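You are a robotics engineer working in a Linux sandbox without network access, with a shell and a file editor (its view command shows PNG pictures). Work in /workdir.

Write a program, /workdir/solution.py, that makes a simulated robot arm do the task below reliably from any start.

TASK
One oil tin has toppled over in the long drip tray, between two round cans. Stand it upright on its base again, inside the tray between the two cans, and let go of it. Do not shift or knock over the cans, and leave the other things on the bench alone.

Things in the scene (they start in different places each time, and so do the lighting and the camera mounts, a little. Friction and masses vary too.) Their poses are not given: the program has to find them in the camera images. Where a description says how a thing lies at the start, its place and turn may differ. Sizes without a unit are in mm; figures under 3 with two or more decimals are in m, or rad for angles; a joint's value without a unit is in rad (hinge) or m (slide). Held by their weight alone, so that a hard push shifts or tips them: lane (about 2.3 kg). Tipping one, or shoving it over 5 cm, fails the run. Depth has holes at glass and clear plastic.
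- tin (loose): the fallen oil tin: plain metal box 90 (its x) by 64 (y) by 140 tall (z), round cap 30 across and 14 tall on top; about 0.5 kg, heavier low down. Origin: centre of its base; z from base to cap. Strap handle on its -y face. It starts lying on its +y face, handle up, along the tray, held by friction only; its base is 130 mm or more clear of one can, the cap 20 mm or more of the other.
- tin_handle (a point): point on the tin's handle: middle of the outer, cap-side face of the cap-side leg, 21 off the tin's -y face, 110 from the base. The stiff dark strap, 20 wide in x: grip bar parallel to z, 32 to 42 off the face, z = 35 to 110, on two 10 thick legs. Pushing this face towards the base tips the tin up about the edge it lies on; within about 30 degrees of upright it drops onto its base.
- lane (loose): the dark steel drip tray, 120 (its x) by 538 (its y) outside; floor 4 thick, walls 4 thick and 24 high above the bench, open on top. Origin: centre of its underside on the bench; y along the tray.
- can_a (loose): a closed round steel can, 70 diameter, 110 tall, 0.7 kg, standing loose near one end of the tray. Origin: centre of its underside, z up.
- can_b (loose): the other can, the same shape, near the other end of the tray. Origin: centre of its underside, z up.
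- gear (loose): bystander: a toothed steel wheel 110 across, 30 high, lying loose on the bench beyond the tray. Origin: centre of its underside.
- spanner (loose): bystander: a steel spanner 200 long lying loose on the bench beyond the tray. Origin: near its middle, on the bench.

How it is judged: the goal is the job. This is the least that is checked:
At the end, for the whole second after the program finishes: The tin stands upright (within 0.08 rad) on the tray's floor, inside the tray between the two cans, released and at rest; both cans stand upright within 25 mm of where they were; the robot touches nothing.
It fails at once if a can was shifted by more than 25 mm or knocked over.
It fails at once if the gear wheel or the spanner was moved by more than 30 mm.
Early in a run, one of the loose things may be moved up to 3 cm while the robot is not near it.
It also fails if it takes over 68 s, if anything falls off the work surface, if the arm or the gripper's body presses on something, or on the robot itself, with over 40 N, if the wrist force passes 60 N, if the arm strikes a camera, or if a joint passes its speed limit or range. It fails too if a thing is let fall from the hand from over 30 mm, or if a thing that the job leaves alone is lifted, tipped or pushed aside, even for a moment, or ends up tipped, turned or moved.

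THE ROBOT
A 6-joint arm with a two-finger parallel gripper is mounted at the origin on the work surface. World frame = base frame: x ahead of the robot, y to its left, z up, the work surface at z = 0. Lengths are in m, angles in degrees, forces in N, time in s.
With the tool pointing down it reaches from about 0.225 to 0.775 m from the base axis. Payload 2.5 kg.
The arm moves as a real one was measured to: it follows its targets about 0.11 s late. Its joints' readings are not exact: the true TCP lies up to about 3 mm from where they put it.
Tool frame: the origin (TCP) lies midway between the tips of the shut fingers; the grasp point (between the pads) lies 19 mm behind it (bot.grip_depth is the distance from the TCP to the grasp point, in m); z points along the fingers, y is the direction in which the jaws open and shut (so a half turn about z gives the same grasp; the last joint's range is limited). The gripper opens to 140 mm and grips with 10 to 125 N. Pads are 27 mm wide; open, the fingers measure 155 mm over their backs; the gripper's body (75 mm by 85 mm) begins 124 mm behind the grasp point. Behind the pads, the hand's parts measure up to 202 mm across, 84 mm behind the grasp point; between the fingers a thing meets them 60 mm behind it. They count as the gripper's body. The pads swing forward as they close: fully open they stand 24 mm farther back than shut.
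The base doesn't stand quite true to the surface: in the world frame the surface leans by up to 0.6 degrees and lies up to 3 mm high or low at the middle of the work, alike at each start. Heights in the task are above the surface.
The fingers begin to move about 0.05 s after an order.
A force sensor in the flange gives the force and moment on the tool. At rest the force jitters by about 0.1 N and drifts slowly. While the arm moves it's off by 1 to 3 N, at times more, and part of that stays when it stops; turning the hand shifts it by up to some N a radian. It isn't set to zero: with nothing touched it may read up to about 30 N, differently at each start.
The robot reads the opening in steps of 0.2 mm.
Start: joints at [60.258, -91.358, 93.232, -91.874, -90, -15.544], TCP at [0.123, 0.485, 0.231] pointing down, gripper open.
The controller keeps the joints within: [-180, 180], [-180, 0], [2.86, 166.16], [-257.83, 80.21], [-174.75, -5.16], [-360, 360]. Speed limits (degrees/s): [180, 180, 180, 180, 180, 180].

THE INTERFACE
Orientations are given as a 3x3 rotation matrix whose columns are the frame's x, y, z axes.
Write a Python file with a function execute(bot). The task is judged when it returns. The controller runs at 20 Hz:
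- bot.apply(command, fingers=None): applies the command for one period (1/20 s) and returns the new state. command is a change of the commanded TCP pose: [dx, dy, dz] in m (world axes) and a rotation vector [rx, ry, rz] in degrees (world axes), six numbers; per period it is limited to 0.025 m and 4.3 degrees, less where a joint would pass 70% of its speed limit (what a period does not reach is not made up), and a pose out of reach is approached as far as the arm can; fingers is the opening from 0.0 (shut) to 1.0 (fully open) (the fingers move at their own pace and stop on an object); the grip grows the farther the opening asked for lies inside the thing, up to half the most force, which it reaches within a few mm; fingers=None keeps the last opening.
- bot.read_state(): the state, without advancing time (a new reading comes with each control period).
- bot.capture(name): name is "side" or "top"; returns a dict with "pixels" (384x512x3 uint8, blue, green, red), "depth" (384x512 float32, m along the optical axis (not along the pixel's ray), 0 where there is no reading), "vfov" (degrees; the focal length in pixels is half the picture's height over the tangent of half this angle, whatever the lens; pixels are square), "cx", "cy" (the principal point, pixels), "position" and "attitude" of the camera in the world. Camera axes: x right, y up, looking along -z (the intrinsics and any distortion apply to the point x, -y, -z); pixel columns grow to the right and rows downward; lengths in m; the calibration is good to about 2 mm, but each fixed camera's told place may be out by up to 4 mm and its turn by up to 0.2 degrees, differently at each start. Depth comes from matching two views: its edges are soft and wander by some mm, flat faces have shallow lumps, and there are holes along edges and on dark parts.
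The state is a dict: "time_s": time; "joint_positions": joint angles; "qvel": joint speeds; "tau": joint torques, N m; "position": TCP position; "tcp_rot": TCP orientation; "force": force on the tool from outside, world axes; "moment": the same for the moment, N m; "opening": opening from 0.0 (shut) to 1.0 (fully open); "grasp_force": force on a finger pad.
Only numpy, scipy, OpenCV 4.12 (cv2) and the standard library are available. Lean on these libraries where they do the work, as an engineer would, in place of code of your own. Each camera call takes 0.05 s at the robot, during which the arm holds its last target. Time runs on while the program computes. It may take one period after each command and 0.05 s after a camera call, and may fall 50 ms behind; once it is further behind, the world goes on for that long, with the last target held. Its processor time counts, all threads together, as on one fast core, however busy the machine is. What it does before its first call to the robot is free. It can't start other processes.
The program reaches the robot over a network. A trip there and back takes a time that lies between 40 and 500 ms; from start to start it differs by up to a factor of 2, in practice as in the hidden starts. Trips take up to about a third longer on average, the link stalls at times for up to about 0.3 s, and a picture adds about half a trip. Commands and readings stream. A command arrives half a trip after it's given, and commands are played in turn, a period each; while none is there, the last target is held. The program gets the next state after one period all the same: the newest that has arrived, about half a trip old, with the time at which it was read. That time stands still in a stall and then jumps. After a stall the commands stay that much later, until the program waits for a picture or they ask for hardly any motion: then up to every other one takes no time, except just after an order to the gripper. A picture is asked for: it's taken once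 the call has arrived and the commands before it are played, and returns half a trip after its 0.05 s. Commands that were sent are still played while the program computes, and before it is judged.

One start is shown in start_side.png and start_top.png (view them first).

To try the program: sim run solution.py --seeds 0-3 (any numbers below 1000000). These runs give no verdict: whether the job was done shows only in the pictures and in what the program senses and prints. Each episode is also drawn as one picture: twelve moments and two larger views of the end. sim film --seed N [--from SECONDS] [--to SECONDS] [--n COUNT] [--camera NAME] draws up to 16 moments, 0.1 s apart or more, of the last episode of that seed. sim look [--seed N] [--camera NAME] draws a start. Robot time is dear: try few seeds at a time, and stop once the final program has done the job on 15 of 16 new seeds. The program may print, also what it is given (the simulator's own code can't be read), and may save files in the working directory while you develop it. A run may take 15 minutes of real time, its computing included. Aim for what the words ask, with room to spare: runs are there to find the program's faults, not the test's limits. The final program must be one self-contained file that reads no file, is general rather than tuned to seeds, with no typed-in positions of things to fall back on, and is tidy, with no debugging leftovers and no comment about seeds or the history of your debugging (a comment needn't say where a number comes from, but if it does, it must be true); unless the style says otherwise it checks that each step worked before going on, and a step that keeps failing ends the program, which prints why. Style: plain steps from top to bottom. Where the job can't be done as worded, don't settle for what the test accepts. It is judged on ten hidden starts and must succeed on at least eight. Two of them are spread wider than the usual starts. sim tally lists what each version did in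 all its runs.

View /workdir/start_side.png

View /workdir/start_top.png

```bash
cd /workdir; ls -la; sim --help; which python python3; python3 -c "import cv2,scipy,numpy;print(cv2.__version__,scipy.__version__,numpy.__version__)"; nproc
```

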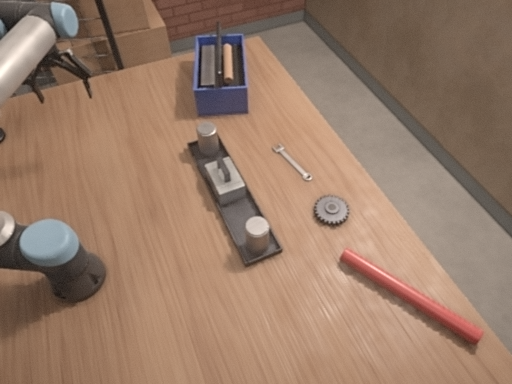

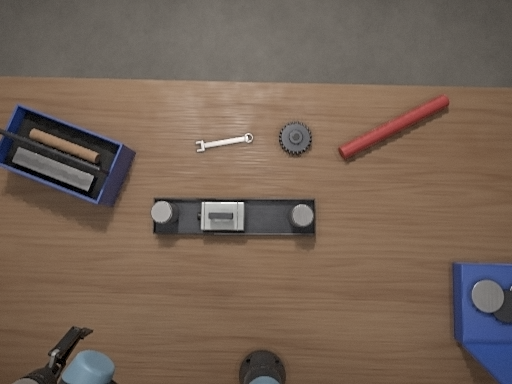

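```text
total 500
drwxr-xr-x  3 agent agent   4096 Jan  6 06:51 .
drwxr-xr-x 23 root  root    4096 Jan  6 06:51 ..
drwxr-xr-x  2 agent agent   4096 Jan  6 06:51 pics
-rw-r--r--  1 agent agent 257038 Jan  1  1970 start_side.png
-rw-r--r--  1 agent agent 239422 Jan  1  1970 start_top.png
usage: sim [-h] {run,look,film,tally} ...

positional arguments:
  {run,look,film,tally}

options:
  -h, --help            show this help message and exit
/bin/python
/bin/python3
4.12.0 1.16.1 2.3.5
4
```

```bash
cd /workdir; for c in run look film tally; do sim $c --help; done; ls pics; sim tally
```

```text
usage: sim run [-h] [--seeds SEEDS] [--film] program

positional arguments:
  program

options:
  -h, --help     show this help message and exit
  --seeds SEEDS
  --film
usage: sim look [-h] [--seed SEED] [--camera CAMERA]

options:
  -h, --help       show this help message and exit
  --seed SEED
  --camera CAMERA
usage: sim film [-h] [--seed SEED] [--from START] [--to STOP] [--n N]
                [--camera CAMERA]

options:
  -h, --help       show this help message and exit
  --seed SEED
  --from START
  --to STOP
  --n N
  --camera CAMERA
usage: sim tally [-h] [program]

positional arguments:
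  program

options:
  -h, --help  show this help message and exit
no runs yet
```

```bash
cd /workdir; mkdir -p data; cat > grab.py <<'E'
import numpy as np, pickle, time, os
def execute(bot):
    s=bot.read_state(); print(s, bot.grip_depth)
    d={'s':s}
    for n in ('top','side'):
        d[n]=[bot.capture(n) for _ in range(3)]
        print(bot.read_state()['time_s'])
    k=len(os.listdir('data'))
    pickle.dump(d,open('data/g%d_%d.pkl'%(k,int(abs(d['top'][0]['position'][0])*1e6)),'wb'))
    for n in ('top','side'): print({k:v for k,v in d[n][0].items() if k not in('pixels','depth')})
E
time sim run grab.py --seeds 0-5; ls data pics
```

```text
seed 0: ran (3.52 s)
  peaks (forces smoothed over 0.04 s; joint_speed as a share of its limit): {'wrist_N': 0.03, 'joint_speed': 0.0}
  printed:
    {'time_s': 0.0, 'joint_positions': array([ 60.25751295, -91.35812043,  93.23237997, -91.87378245,
           -90.00021046, -15.5454909 ]), 'qvel': array([ 0.02310241, -0.01044597, -0.0559859 , -0.00634268, -0.05032964,
           -0.00691097]), 'tau': array([-2.62524816e-02, -2.25937455e+01, -2.36892971e+01, -2.67288341e+00,
           -1.24145736e-02,  1.58419516e-02]), 'position': array([0.12263348, 0.48473226, 0.23119296]), 'tcp_rot': array([[ 2.45256560e-01,  9.69458209e-01, -9.41633774e-07],
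           [ 9.69458209e-01, -2.45256560e-01, -9.05214200e-06],
           [-9.00661524e-06,  1.30722262e-06, -1.00000000e+00]]), 'force': array([  5.10052412,   9.27740401, -15.50610979]), 'moment': array([ 0.24027365, -0.30459347, -0.10255536]), 'grasp_force': 0.0, 'opening': 0.9995571428571428} 0.0188
    1.0
    2.0833
    {'vfov': 54.805452450664276, 'cx': 251.46590556639387, 'cy': 191.94901164043284, 'position': array([0.46213364, 0.01705595, 1.22388602]), 'attitude': array([[-0.00591246,  0.99273989, -0.12013559],
           [-0.99998002, -0.00613831, -0.00150996],
           [-0.00223642,  0.12012427,  0.99275634]])}
    {'vfov': 51.52814968534839, 'cx': 260.7193670820803, 'cy': 188.4381948158249, 'position': array([ 0.28097684, -0.68062469,  1.02884587]), 'attitude': array([[ 0.90923018,  0.32256617, -0.26315689],
           [-0.41629071,  0.70692849, -0.57179905],
           [ 0.00159007,  0.62944672,  0.77704202]])}
seed 1: ran (3.23 s)
  peaks (forces smoothed over 0.04 s; joint_speed as a share of its limit): {'wrist_N': 0.03, 'joint_speed': 0.0}
  printed:
    {'time_s': 0.0, 'joint_positions': array([ 60.2582005 , -91.35812043,  93.23169242, -91.87378245,
           -90.00021046, -15.5441158 ]), 'qvel': array([-0.01040964,  0.01317769, -0.04883836,  0.01180952,  0.04292391,
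            0.03537353]), 'tau': array([-1.76461418e-02, -2.26457880e+01, -2.36696544e+01, -2.66698954e+00,
            3.14414186e-02,  3.69251302e-02]), 'position': array([0.12262979, 0.48473744, 0.23119886]), 'tcp_rot': array([[ 2.45268194e-01,  9.69455266e-01,  5.01158170e-06],
           [ 9.69455266e-01, -2.45268194e-01,  1.36708462e-06],
           [ 2.55450898e-06,  4.52320189e-06, -1.00000000e+00]]), 'force': array([ 1.23629277, -9.21931057, -4.00857503]), 'moment': array([-0.09842049,  0.03243073, -0.09510292]), 'grasp_force': 0.0, 'opening': 0.9995571428571428} 0.0188
    0.8167
    1.8167
    {'vfov': 54.805452450664276, 'cx': 251.46590556639387, 'cy': 191.94901164043284, 'position': array([0.4462723 , 0.02645454, 1.2472672 ]), 'attitude': array([[-0.02044377,  0.99156628, -0.12797801],
           [-0.99977737, -0.02094389, -0.00256319],
           [-0.00522193,  0.12789712,  0.99177369]])}
    {'vfov': 51.52814968534839, 'cx': 260.7193670820803, 'cy': 188.4381948158249, 'position': array([ 0.28016868, -0.66581469,  1.04416527]), 'attitude': array([[ 0.8977342 ,  0.35638598, -0.25896397],
           [-0.44004775,  0.69773021, -0.56527032],
           [-0.02076743,  0.62141901,  0.78320312]])}
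seed 2: ran (3.03 s)
  peaks (forces smoothed over 0.04 s; joint_speed as a share of its limit): {'wrist_N': 0.03, 'joint_speed': 0.0}
  printed:
    {'time_s': 0.0, 'joint_positions': array([ 60.25888805, -91.35812043,  93.23237997, -91.87378245,
           -90.00021046, -15.54342825]), 'qvel': array([-0.01645291, -0.01707903,  0.02336159,  0.03131133,  0.01944225,
           -0.04254472]), 'tau': array([-2.61099086e-02, -2.26807715e+01, -2.36908480e+01, -2.67367459e+00,
           -8.81340827e-03, -2.86211314e-02]), 'position': array([0.12262185, 0.4847352 , 0.23119296]), 'tcp_rot': array([[ 2.45268194e-01,  9.69455266e-01, -9.41416522e-07],
           [ 9.69455266e-01, -2.45268194e-01, -9.05216460e-06],
           [-9.00656817e-06,  1.30754686e-06, -1.00000000e+00]]), 'force': array([ -0.38605387,  -3.20490441, -13.40669277]), 'moment': array([ 0.09720592,  0.19057927, -0.04747396]), 'grasp_force': 0.0, 'opening': 0.9995571428571428} 0.0188
    0.8083
    1.6583
    {'vfov': 54.805452450664276, 'cx': 251.46590556639387, 'cy': 191.94901164043284, 'position': array([0.45579779, 0.04386544, 1.25196218]), 'attitude': array([[ 0.01247896,  0.99233661, -0.1229322 ],
           [-0.99966705,  0.01515792,  0.02088112],
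           [ 0.0225845 ,  0.12263069,  0.99219537]])}
    {'vfov': 51.52814968534839, 'cx': 260.7193670820803, 'cy': 188.4381948158249, 'position': array([ 0.27672555, -0.664066  ,  1.06602907]), 'attitude': array([[ 0.89629657,  0.35031181, -0.27190824],
           [-0.44344271,  0.71260856, -0.5436429 ],
           [ 0.00331961,  0.60784099,  0.79405183]])}
seed 3: ran (2.97 s)
  peaks (forces smoothed over 0.04 s; joint_speed as a share of its limit): {'wrist_N': 0.03, 'joint_speed': 0.0}
  printed:
    {'time_s': 0.0, 'joint_positions': array([ 60.2582005 , -91.35812043,  93.23169242, -91.87378245,
           -89.99952291, -15.5441158 ]), 'qvel': array([-0.02443373,  0.02884813, -0.00215216,  0.04095802, -0.01949537,
           -0.03116433]), 'tau': array([-5.93268779e-02, -2.27395474e+01, -2.36997890e+01, -2.62914932e+00,
            9.91461466e-03, -5.72439639e-03]), 'position': array([0.12262621, 0.48473949, 0.23119886]), 'tcp_rot': array([[ 2.45268194e-01,  9.69455266e-01, -5.40765623e-06],
           [ 9.69455266e-01, -2.45268194e-01,  7.32019147e-06],
           [ 5.77027209e-06, -7.03789095e-06, -1.00000000e+00]]), 'force': array([4.49296391, 0.2386376 , 0.92098463]), 'moment': array([ 0.00500378, -0.06012223, -0.02854168]), 'grasp_force': 0.0, 'opening': 0.9995571428571428} 0.0188
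    0.775
    1.5917
    {'vfov': 54.805452450664276, 'cx': 251.46590556639387, 'cy': 191.94901164043284, 'position': array([0.4701093 , 0.0277462 , 1.25096634]), 'attitude': array([[ 0.02322541,  0.99523526, -0.0946961 ],
           [-0.99964308,  0.02186811, -0.01534605],
           [-0.0132021 ,  0.09501872,  0.99538794]])}
    {'vfov': 51.52814968534839, 'cx': 260.7193670820803, 'cy': 188.4381948158249, 'position': array([ 0.26056749, -0.65868684,  1.02874479]), 'attitude': array([[ 0.90062502,  0.33783171, -0.27339406],
           [-0.43458143,  0.70540009, -0.55995507],
           [ 0.00368162,  0.62312153,  0.78211636]])}
seed 4: ran (3.33 s)
  peaks (forces smoothed over 0.04 s; joint_speed as a share of its limit): {'wrist_N': 0.03, 'joint_speed': 0.0}
  printed:
    {'time_s': 0.0, 'joint_positions': array([ 60.2582005 , -91.35812043,  93.23169242, -91.8730949 ,
           -90.00021046, -15.5441158 ]), 'qvel': array([-0.00642747,  0.01611052, -0.02123974, -0.0078051 , -0.03228908,
            0.00461661]), 'tau': array([-3.30312334e-02, -2.27115646e+01, -2.36999668e+01, -2.65793610e+00,
           -4.43062804e-02, -2.17508025e-02]), 'position': array([0.12262774, 0.48473386, 0.23119766]), 'tcp_rot': array([[ 2.45268194e-01,  9.69455266e-01, -9.41525148e-07],
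           [ 9.69455266e-01, -2.45268194e-01, -9.05215330e-06],
           [-9.00658386e-06,  1.30743878e-06, -1.00000000e+00]]), 'force': array([-11.47309637,  -1.19310543,  -3.33621114]), 'moment': array([ 0.00053149,  0.36116207, -0.12110286]), 'grasp_force': 0.0, 'opening': 0.9995571428571428} 0.0188
    0.9417
    1.9417
    {'vfov': 54.805452450664276, 'cx': 251.46590556639387, 'cy': 191.94901164043284, 'position': array([0.44841521, 0.01440935, 1.2491542 ]), 'attitude': array([[ 0.01450165,  0.99104115, -0.13276723],
           [-0.99968952,  0.01167955, -0.02201018],
           [-0.02026233,  0.13304519,  0.99090283]])}
    {'vfov': 51.52814968534839, 'cx': 260.7193670820803, 'cy': 188.4381948158249, 'position': array([ 0.29559265, -0.69345607,  1.05827728]), 'attitude': array([[ 0.92761929,  0.29661136, -0.22703339],
           [-0.37350491,  0.72994451, -0.57242912],
           [-0.0040672 ,  0.61579438,  0.78789641]])}
seed 5: ran (4.25 s)
  peaks (forces smoothed over 0.04 s; joint_speed as a share of its limit): {'wrist_N': 0.03, 'joint_speed': 0.0}
  printed:
    {'time_s': 0.0, 'joint_positions': array([ 60.2582005 , -91.35812043,  93.23169242, -91.87447   ,
           -90.00021046, -15.54480335]), 'qvel': array([ 0.01203732,  0.05577978, -0.03108175, -0.02942684,  0.0050139 ,
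           -0.00767292]), 'tau': array([-2.91055851e-02, -2.27843032e+01, -2.37397182e+01, -2.63964387e+00,
           -5.49581546e-02,  1.84439174e-02]), 'position': array([0.12263184, 0.48474103, 0.23120006]), 'tcp_rot': array([[ 2.45256560e-01,  9.69458209e-01,  1.09646885e-05],
           [ 9.69458209e-01, -2.45256561e-01,  1.17863225e-05],
           [ 1.41155089e-05,  7.73913439e-06, -1.00000000e+00]]), 'force': array([  1.90424363, -10.83249738,  -2.19717323]), 'moment': array([-0.64020559, -0.20338688,  0.44100105]), 'grasp_force': 0.0, 'opening': 0.9995571428571428} 0.0188
    1.4
    2.7417
    {'vfov': 54.805452450664276, 'cx': 251.46590556639387, 'cy': 191.94901164043284, 'position': array([0.45697787, 0.03839447, 1.23733432]), 'attitude': array([[-0.0147021 ,  0.99332804, -0.11438205],
           [-0.99981572, -0.01319223,  0.01394607],
           [ 0.01234407,  0.11456601,  0.99333894]])}
    {'vfov': 51.52814968534839, 'cx': 260.7193670820803, 'cy': 188.4381948158249, 'position': array([ 0.26360357, -0.66818398,  1.04707333]), 'attitude': array([[ 0.89256164,  0.36151475, -0.26951958],
           [-0.45044588,  0.68726401, -0.56988304],
           [-0.02079002,  0.63005973,  0.77626833]])}
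6 run
data:
g0_455797.pkl
g1_470109.pkl
g2_446272.pkl
g3_462133.pkl
g4_448415.pkl
g5_456977.pkl

pics:

real	0m8.815s
user	0m0.023s
sys	0m0.008s
```

```bash
cd /workdir; cat > viz.py <<'E'
import numpy as np, pickle, glob, cv2
def cloud(c):
    h,w=c['depth'].shape; f=h/2/np.tan(np.radians(c['vfov'])/2)
    u,v=np.meshgrid(np.arange(w),np.arange(h)); d=c['depth']
    P=np.stack([(u-c['cx'])/f*d,-(v-c['cy'])/f*d,-d],-1)
    return P@c['attitude'].T+c['position']
if __name__=='__main__':
  rows=[]
  for fn in sorted(glob.glob('data/g*.pkl')):
    d=pickle.load(open(fn,'rb')); r=[]
    for n,sl in(('top',np.s_[150:290,110:370]),('side',np.s_[110:290,140:320])):
        c=d[n][0]; P=cloud(c)
        z=cv2.applyColorMap(np.clip((P[...,2]+.01)/.14*255,0,255).astype(np.uint8),cv2.COLORMAP_TURBO); z[c['depth']==0]=0
        for im in (c['pixels'],z):
            a=im[sl]; r.append(cv2.resize(a,(int(a.shape[1]*280/a.shape[0]),280),interpolation=cv2.INTER_NEAREST))
    rows.append(np.hstack(r))
  cv2.imwrite('v.png',np.vstack(rows))
E
python viz.py
```

View /workdir/v.png

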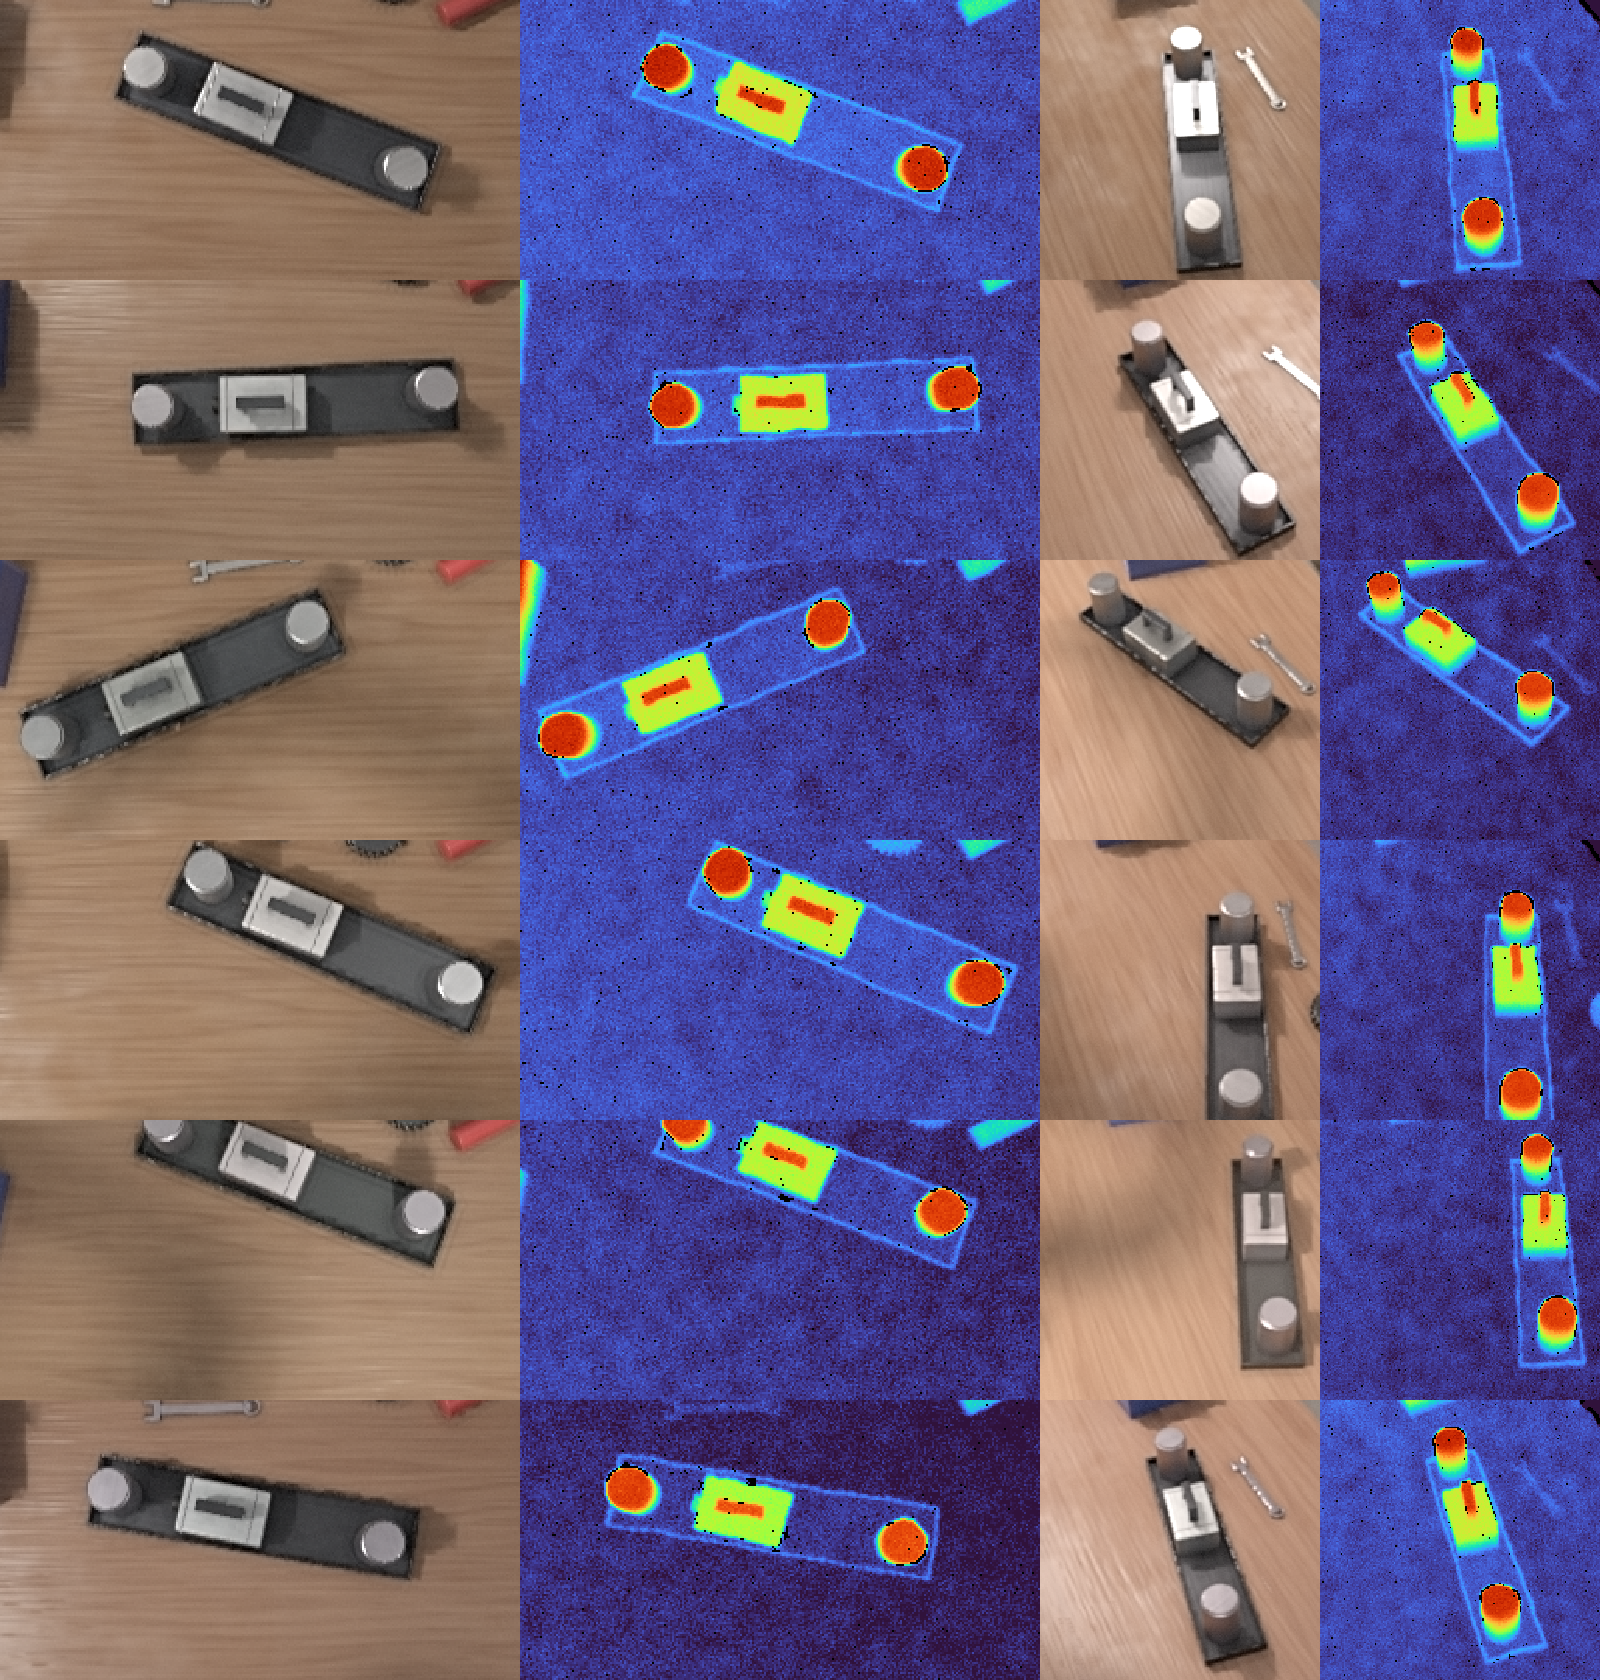

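```bash
cd /workdir; cat > p1.py <<'E'
import numpy as np, pickle, glob, cv2
from viz import cloud
np.set_printoptions(precision=4,suppress=True,linewidth=150)
rows=[]
for fn in sorted(glob.glob('data/g*.pkl')):
    d=pickle.load(open(fn,'rb')); r=[]
    for n in('top','side'):
        c=d[n][0]; P=cloud(c); ok=(c['depth']>0)&(abs(P[...,2])<.025)&(P[...,0]>.2)&(P[...,0]<.8)&(abs(P[...,1])<.45)
        p=P[ok]; A=np.c_[p[:,0]-.5,p[:,1],np.ones(len(p))]; k=np.ones(len(p),bool)
        for t in(.01,.006,.004,.004):
            co=np.linalg.lstsq(A[k],p[k,2],rcond=None)[0]; e=p[:,2]-A@co; k=abs(e)<t
        dd=(d[n][0]['depth']-d[n][1]['depth'])[ok&(d[n][1]['depth']>0)]
        print(fn,n,co,e[k].std(),dd.std()/2**.5)
        H=P[...,2]-(co[0]*(P[...,0]-.5)+co[1]*P[...,1]+co[2])
        im=np.zeros((450,800,3),np.uint8)
        m=(c['depth']>0)&(H>.006)&(H<.2)
        q=P[m];h=H[m]; col=cv2.applyColorMap(np.clip(h/.13*255,0,255).astype(np.uint8)[:,None],cv2.COLORMAP_TURBO)[:,0]
        for i in np.argsort(h): cv2.circle(im,(int(400-q[i,1]*1000),int(750-q[i,0]*1000)),1,col[i].tolist(),-1)
        r.append(im)
    rows.append(np.hstack(r))
cv2.imwrite('v.png',np.vstack(rows[:4]))
E
python p1.py; for s in 10 11 12; do sim look --seed $s --camera top; done; ls pics
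```

View /workdir/v.png

```text
data/g0_455797.pkl top [0.0004 0.0042 0.0019] 0.0019944714652728687 0.0025398922
data/g0_455797.pkl side [ 0.0006  0.0051 -0.0004] 0.001916204998478786 0.0026337593
data/g1_470109.pkl top [-0.0019  0.0022 -0.0005] 0.0020026556354997443 0.002563708
data/g1_470109.pkl side [-0.0015  0.0008 -0.0049] 0.0018860891114628937 0.0025393064
data/g2_446272.pkl top [-0.0035  0.0074 -0.0018] 0.0019935274946518665 0.0025689036
data/g2_446272.pkl side [-0.0038  0.0039 -0.0041] 0.0018864207139002785 0.0025778364
data/g3_462133.pkl top [-0.0017  0.0052 -0.0001] 0.001975076867637266 0.002483921
data/g3_462133.pkl side [-0.0051  0.006  -0.0037] 0.0018724808476591147 0.002563928
data/g4_448415.pkl top [-0.0014  0.0063 -0.0036] 0.0019985333881486415 0.002579206
data/g4_448415.pkl side [-0.0039  0.0054 -0.0034] 0.0019100386617545984 0.0026155259
data/g5_456977.pkl top [-0.0028  0.0055 -0.0068] 0.001997202550398186 0.0025842225
data/g5_456977.pkl side [-0.0012  0.0062 -0.0001] 0.0018873005875670054 0.0025383548
picture: /workdir/pics/look_1.png
picture: /workdir/pics/look_2.png
picture: /workdir/pics/look_3.png
look_1.png
look_2.png
look_3.png
```

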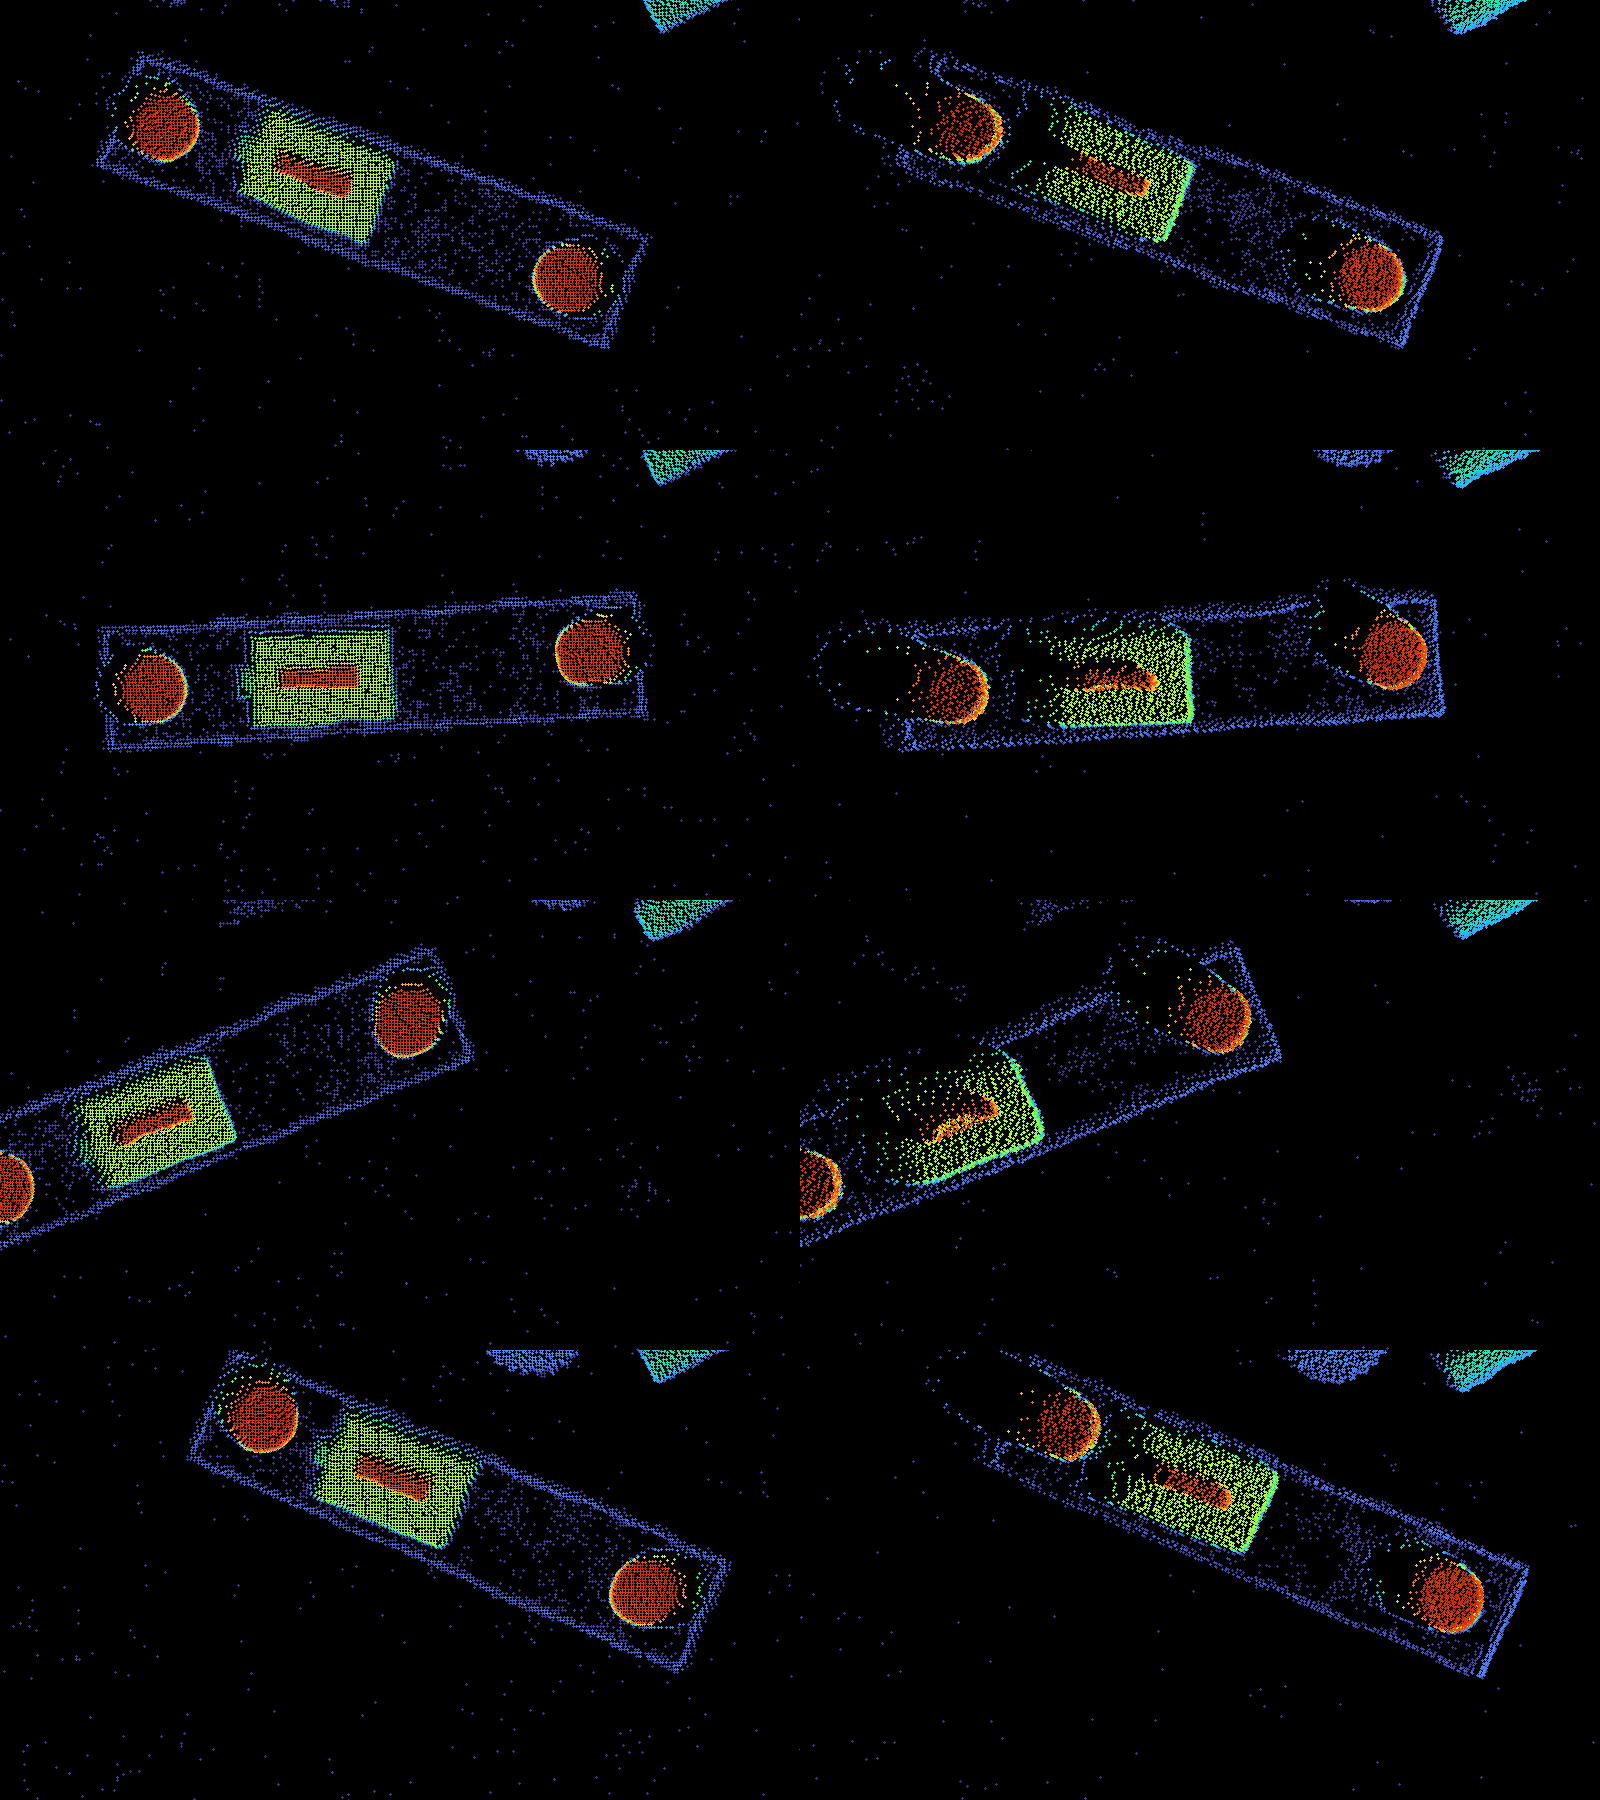

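```bash
cd /workdir; cat > kin.py <<'E'
import numpy as np
from scipy.spatial.transform import Rotation as Ro
np.set_printoptions(precision=3,suppress=True,linewidth=170)
d=[.1625,0,0,.1333,.0997,.0996];a=[0,-.425,-.3922,0,0,0];al=[np.pi/2,0,0,np.pi/2,-np.pi/2,0]
def fk(q,L=0,yaw=0):
    T=np.diag([-1.,-1,1,1]);Ts=[]
    for i in range(6):
        c,s,ca,sa=np.cos(q[i]),np.sin(q[i]),np.cos(al[i]),np.sin(al[i])
        T=T@np.array([[c,-s*ca,s*sa,a[i]*c],[s,c*ca,-c*sa,a[i]*s],[0,sa,ca,d[i]],[0,0,0,1]]);Ts.append(T)
    E=np.eye(4);E[2,3]=L;E[:3,:3]=Ro.from_euler('z',yaw).as_matrix()
    return T@E,Ts
q0=np.radians([60.258,-91.358,93.232,-91.874,-90,-15.544])
T,_=fk(q0);print(T)
L=T[2,3]-.2312
R0=np.array([[.24526,.96946,0],[.96946,-.24526,0],[0,0,-1]])
yaw=Ro.from_matrix(T[:3,:3].T@R0).as_rotvec()[2];print(L,np.degrees(yaw))
def ik(q,p,R):
    for _ in range(30):
        T,Ts=fk(q,L,yaw);e=np.r_[p-T[:3,3],Ro.from_matrix(R@T[:3,:3].T).as_rotvec()]
        if abs(e).max()<1e-6:break
        F=[np.eye(4)]+Ts[:5];J=np.array([np.r_[np.cross(f[:3,2],T[:3,3]-f[:3,3]),f[:3,2]] for f in F]).T
        q=q+np.linalg.solve(J,e)
    return q
for sg in(1,-1):
 for cx,cy in((.38,-.15),(.38,.2),(.5,0),(.63,-.15),(.63,.2)):
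  for ps in(-35,0,35):
    s=sg*np.array([np.sin(np.radians(ps)),np.cos(np.radians(ps)),0]);z=np.array([0,0,1.]);y=np.cross(s,z);y*=np.sign(y[0])
    def Rt(t):
        zz=-(np.cos(t)*z+np.sin(t)*s);return np.c_[np.cross(y,zz),y,zz]
    c=np.array([cx,cy,0]);A=np.radians(25)
    p1=c+.08*s+.08*z;q=q0;r=Ro.from_matrix(Rt(A)@R0.T).as_rotvec();p0=np.array([.1226,.4847,.2312])
    for u in np.linspace(0,1,30):q=ik(q,p0+u*(p1-p0),Ro.from_rotvec(r*u).as_matrix()@R0)
    Q=[]
    for u in np.linspace(0,1,46):
        q=ik(q,c+(.08-.12*u)*s+(.08+.05*u)*z,Rt(A-u*np.pi/2));Q.append(np.degrees(q))
    Q=np.array(Q);_,Ts=fk(q)
    print(sg,cx,cy,ps,'end',Q[-1].round(),'maxrate',(abs(np.diff(Q,axis=0)).max()/2).round(1),'z',np.array([t[2,3] for t in Ts[2:]]))
E
python kin.py
```

```text
[[ 0.969 -0.245  0.     0.123]
 [-0.245 -0.969  0.     0.484]
 [-0.    -0.    -1.     0.475]
 [ 0.     0.     0.     1.   ]]
0.24375504787200306 -90.0006901580523
1 0.38 -0.15 -35 end [ -48.  -46.   61.  -40.  -83. -177.] maxrate 1.2 z [0.365 0.365 0.275 0.233]
1 0.38 -0.15 0 end [ -65.  -60.   85.  -52.  -68. -169.] maxrate 1.1 z [0.364 0.364 0.275 0.233]
1 0.38 -0.15 35 end [ -84.  -80.  114.  -66.  -54. -160.] maxrate 1.2 z [0.36  0.36  0.275 0.233]
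1 0.38 0.2 -35 end [ -22.  -65.   93.  -57.  -60. -164.] maxrate 1.0 z [0.362 0.362 0.275 0.233]
1 0.38 0.2 0 end [ -41.  -88.  125.  -72.  -47. -154.] maxrate 1.4 z [0.356 0.356 0.275 0.233]
1 0.38 0.2 35 end [ -68. -133.  151.  -59.  -41. -147.] maxrate 2.9 z [0.351 0.351 0.275 0.233]
1 0.5 0 -35 end [ -32.  -42.   54.  -39.  -70. -170.] maxrate 1.3 z [0.364 0.364 0.275 0.233]
1 0.5 0 0 end [ -48.  -63.   90.  -60.  -52. -159.] maxrate 1.1 z [0.359 0.359 0.275 0.233]
1 0.5 0 35 end [ -63.  -88.  126.  -83.  -37. -141.] maxrate 1.6 z [0.345 0.345 0.275 0.233]
1 0.63 -0.15 -35 end [  -36.   266. -2836.  2544.   -73.  -172.] maxrate 1122.8 z [0.888 0.888 0.798 0.756]
1 0.63 -0.15 0 end [ -48.  -34.   41.  -38.  -53. -159.] maxrate 1.6 z [0.36  0.36  0.275 0.233]
1 0.63 -0.15 35 end [ -58.  -64.   95.  -81.  -34. -135.] maxrate 1.5 z [0.339 0.339 0.275 0.233]
1 0.63 0.2 -35 end [ -15.  -26.   25.  -30.  -55. -161.] maxrate 2.0 z [0.36  0.36  0.275 0.233]
1 0.63 0.2 0 end [ -25.  -60.   88.  -76.  -35. -138.] maxrate 1.5 z [0.343 0.343 0.275 0.233]
1 0.63 0.2 35 end [ -29.  -77.  132. -157.  -26.  -77.] maxrate 3.0 z [0.254 0.254 0.275 0.233]
-1 0.38 -0.15 -35 end [   1.  -84.  163. -220. -139. -148.] maxrate 3.2 z [0.199 0.199 0.275 0.233]
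-1 0.38 -0.15 0 end [  10.  -85.  130. -115. -153.  -68.] maxrate 1.8 z [0.309 0.309 0.275 0.233]
-1 0.38 -0.15 35 end [   0.  -65.   95.  -69. -138.  -31.] maxrate 1.4 z [0.353 0.353 0.275 0.233]
-1 0.38 0.2 -35 end [  55.  -75.  112.  -91. -148.  -49.] maxrate 1.7 z [0.334 0.334 0.275 0.233]
-1 0.38 0.2 0 end [  44.  -56.   79.  -57. -131.  -24.] maxrate 1.3 z [0.358 0.358 0.275 0.233]
-1 0.38 0.2 35 end [  30.  -42.   54.  -39. -113.  -11.] maxrate 1.9 z [0.364 0.364 0.275 0.233]
-1 0.5 0 -35 end [  25.  -77.  136. -169. -153. -112.] maxrate 1.1 z [0.241 0.241 0.275 0.233]
-1 0.5 0 0 end [  22.  -64.   96.  -82. -147.  -46.] maxrate 1.6 z [0.338 0.338 0.275 0.233]
-1 0.5 0 35 end [  12.  -43.   56.  -46. -128.  -21.] maxrate 1.5 z [0.359 0.359 0.275 0.233]
-1 0.63 -0.15 -35 end [   1.  -64.  127. -203. -138. -148.] maxrate 2.3 z [0.198 0.198 0.275 0.233]
-1 0.63 -0.15 0 end [   6.  -57.   92. -112. -154.  -76.] maxrate 1.2 z [0.297 0.297 0.275 0.233]
-1 0.63 -0.15 35 end [   0.  -27.   28.  -40. -138.  -31.] maxrate 2.1 z [0.353 0.353 0.275 0.233]
-1 0.63 0.2 -35 end [  37.  -58.   96. -124. -155.  -86.] maxrate 1.1 z [0.282 0.282 0.275 0.233]
-1 0.63 0.2 0 end [  32.  -30.   33.  -45. -140.  -34.] maxrate 2.0 z [0.35  0.35  0.275 0.233]
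-1 0.63 0.2 35 end [ -338.  -725.  4304. -1448.  -119. -2535.] maxrate 5756.5 z [0.339 0.339 0.251 0.209]
```

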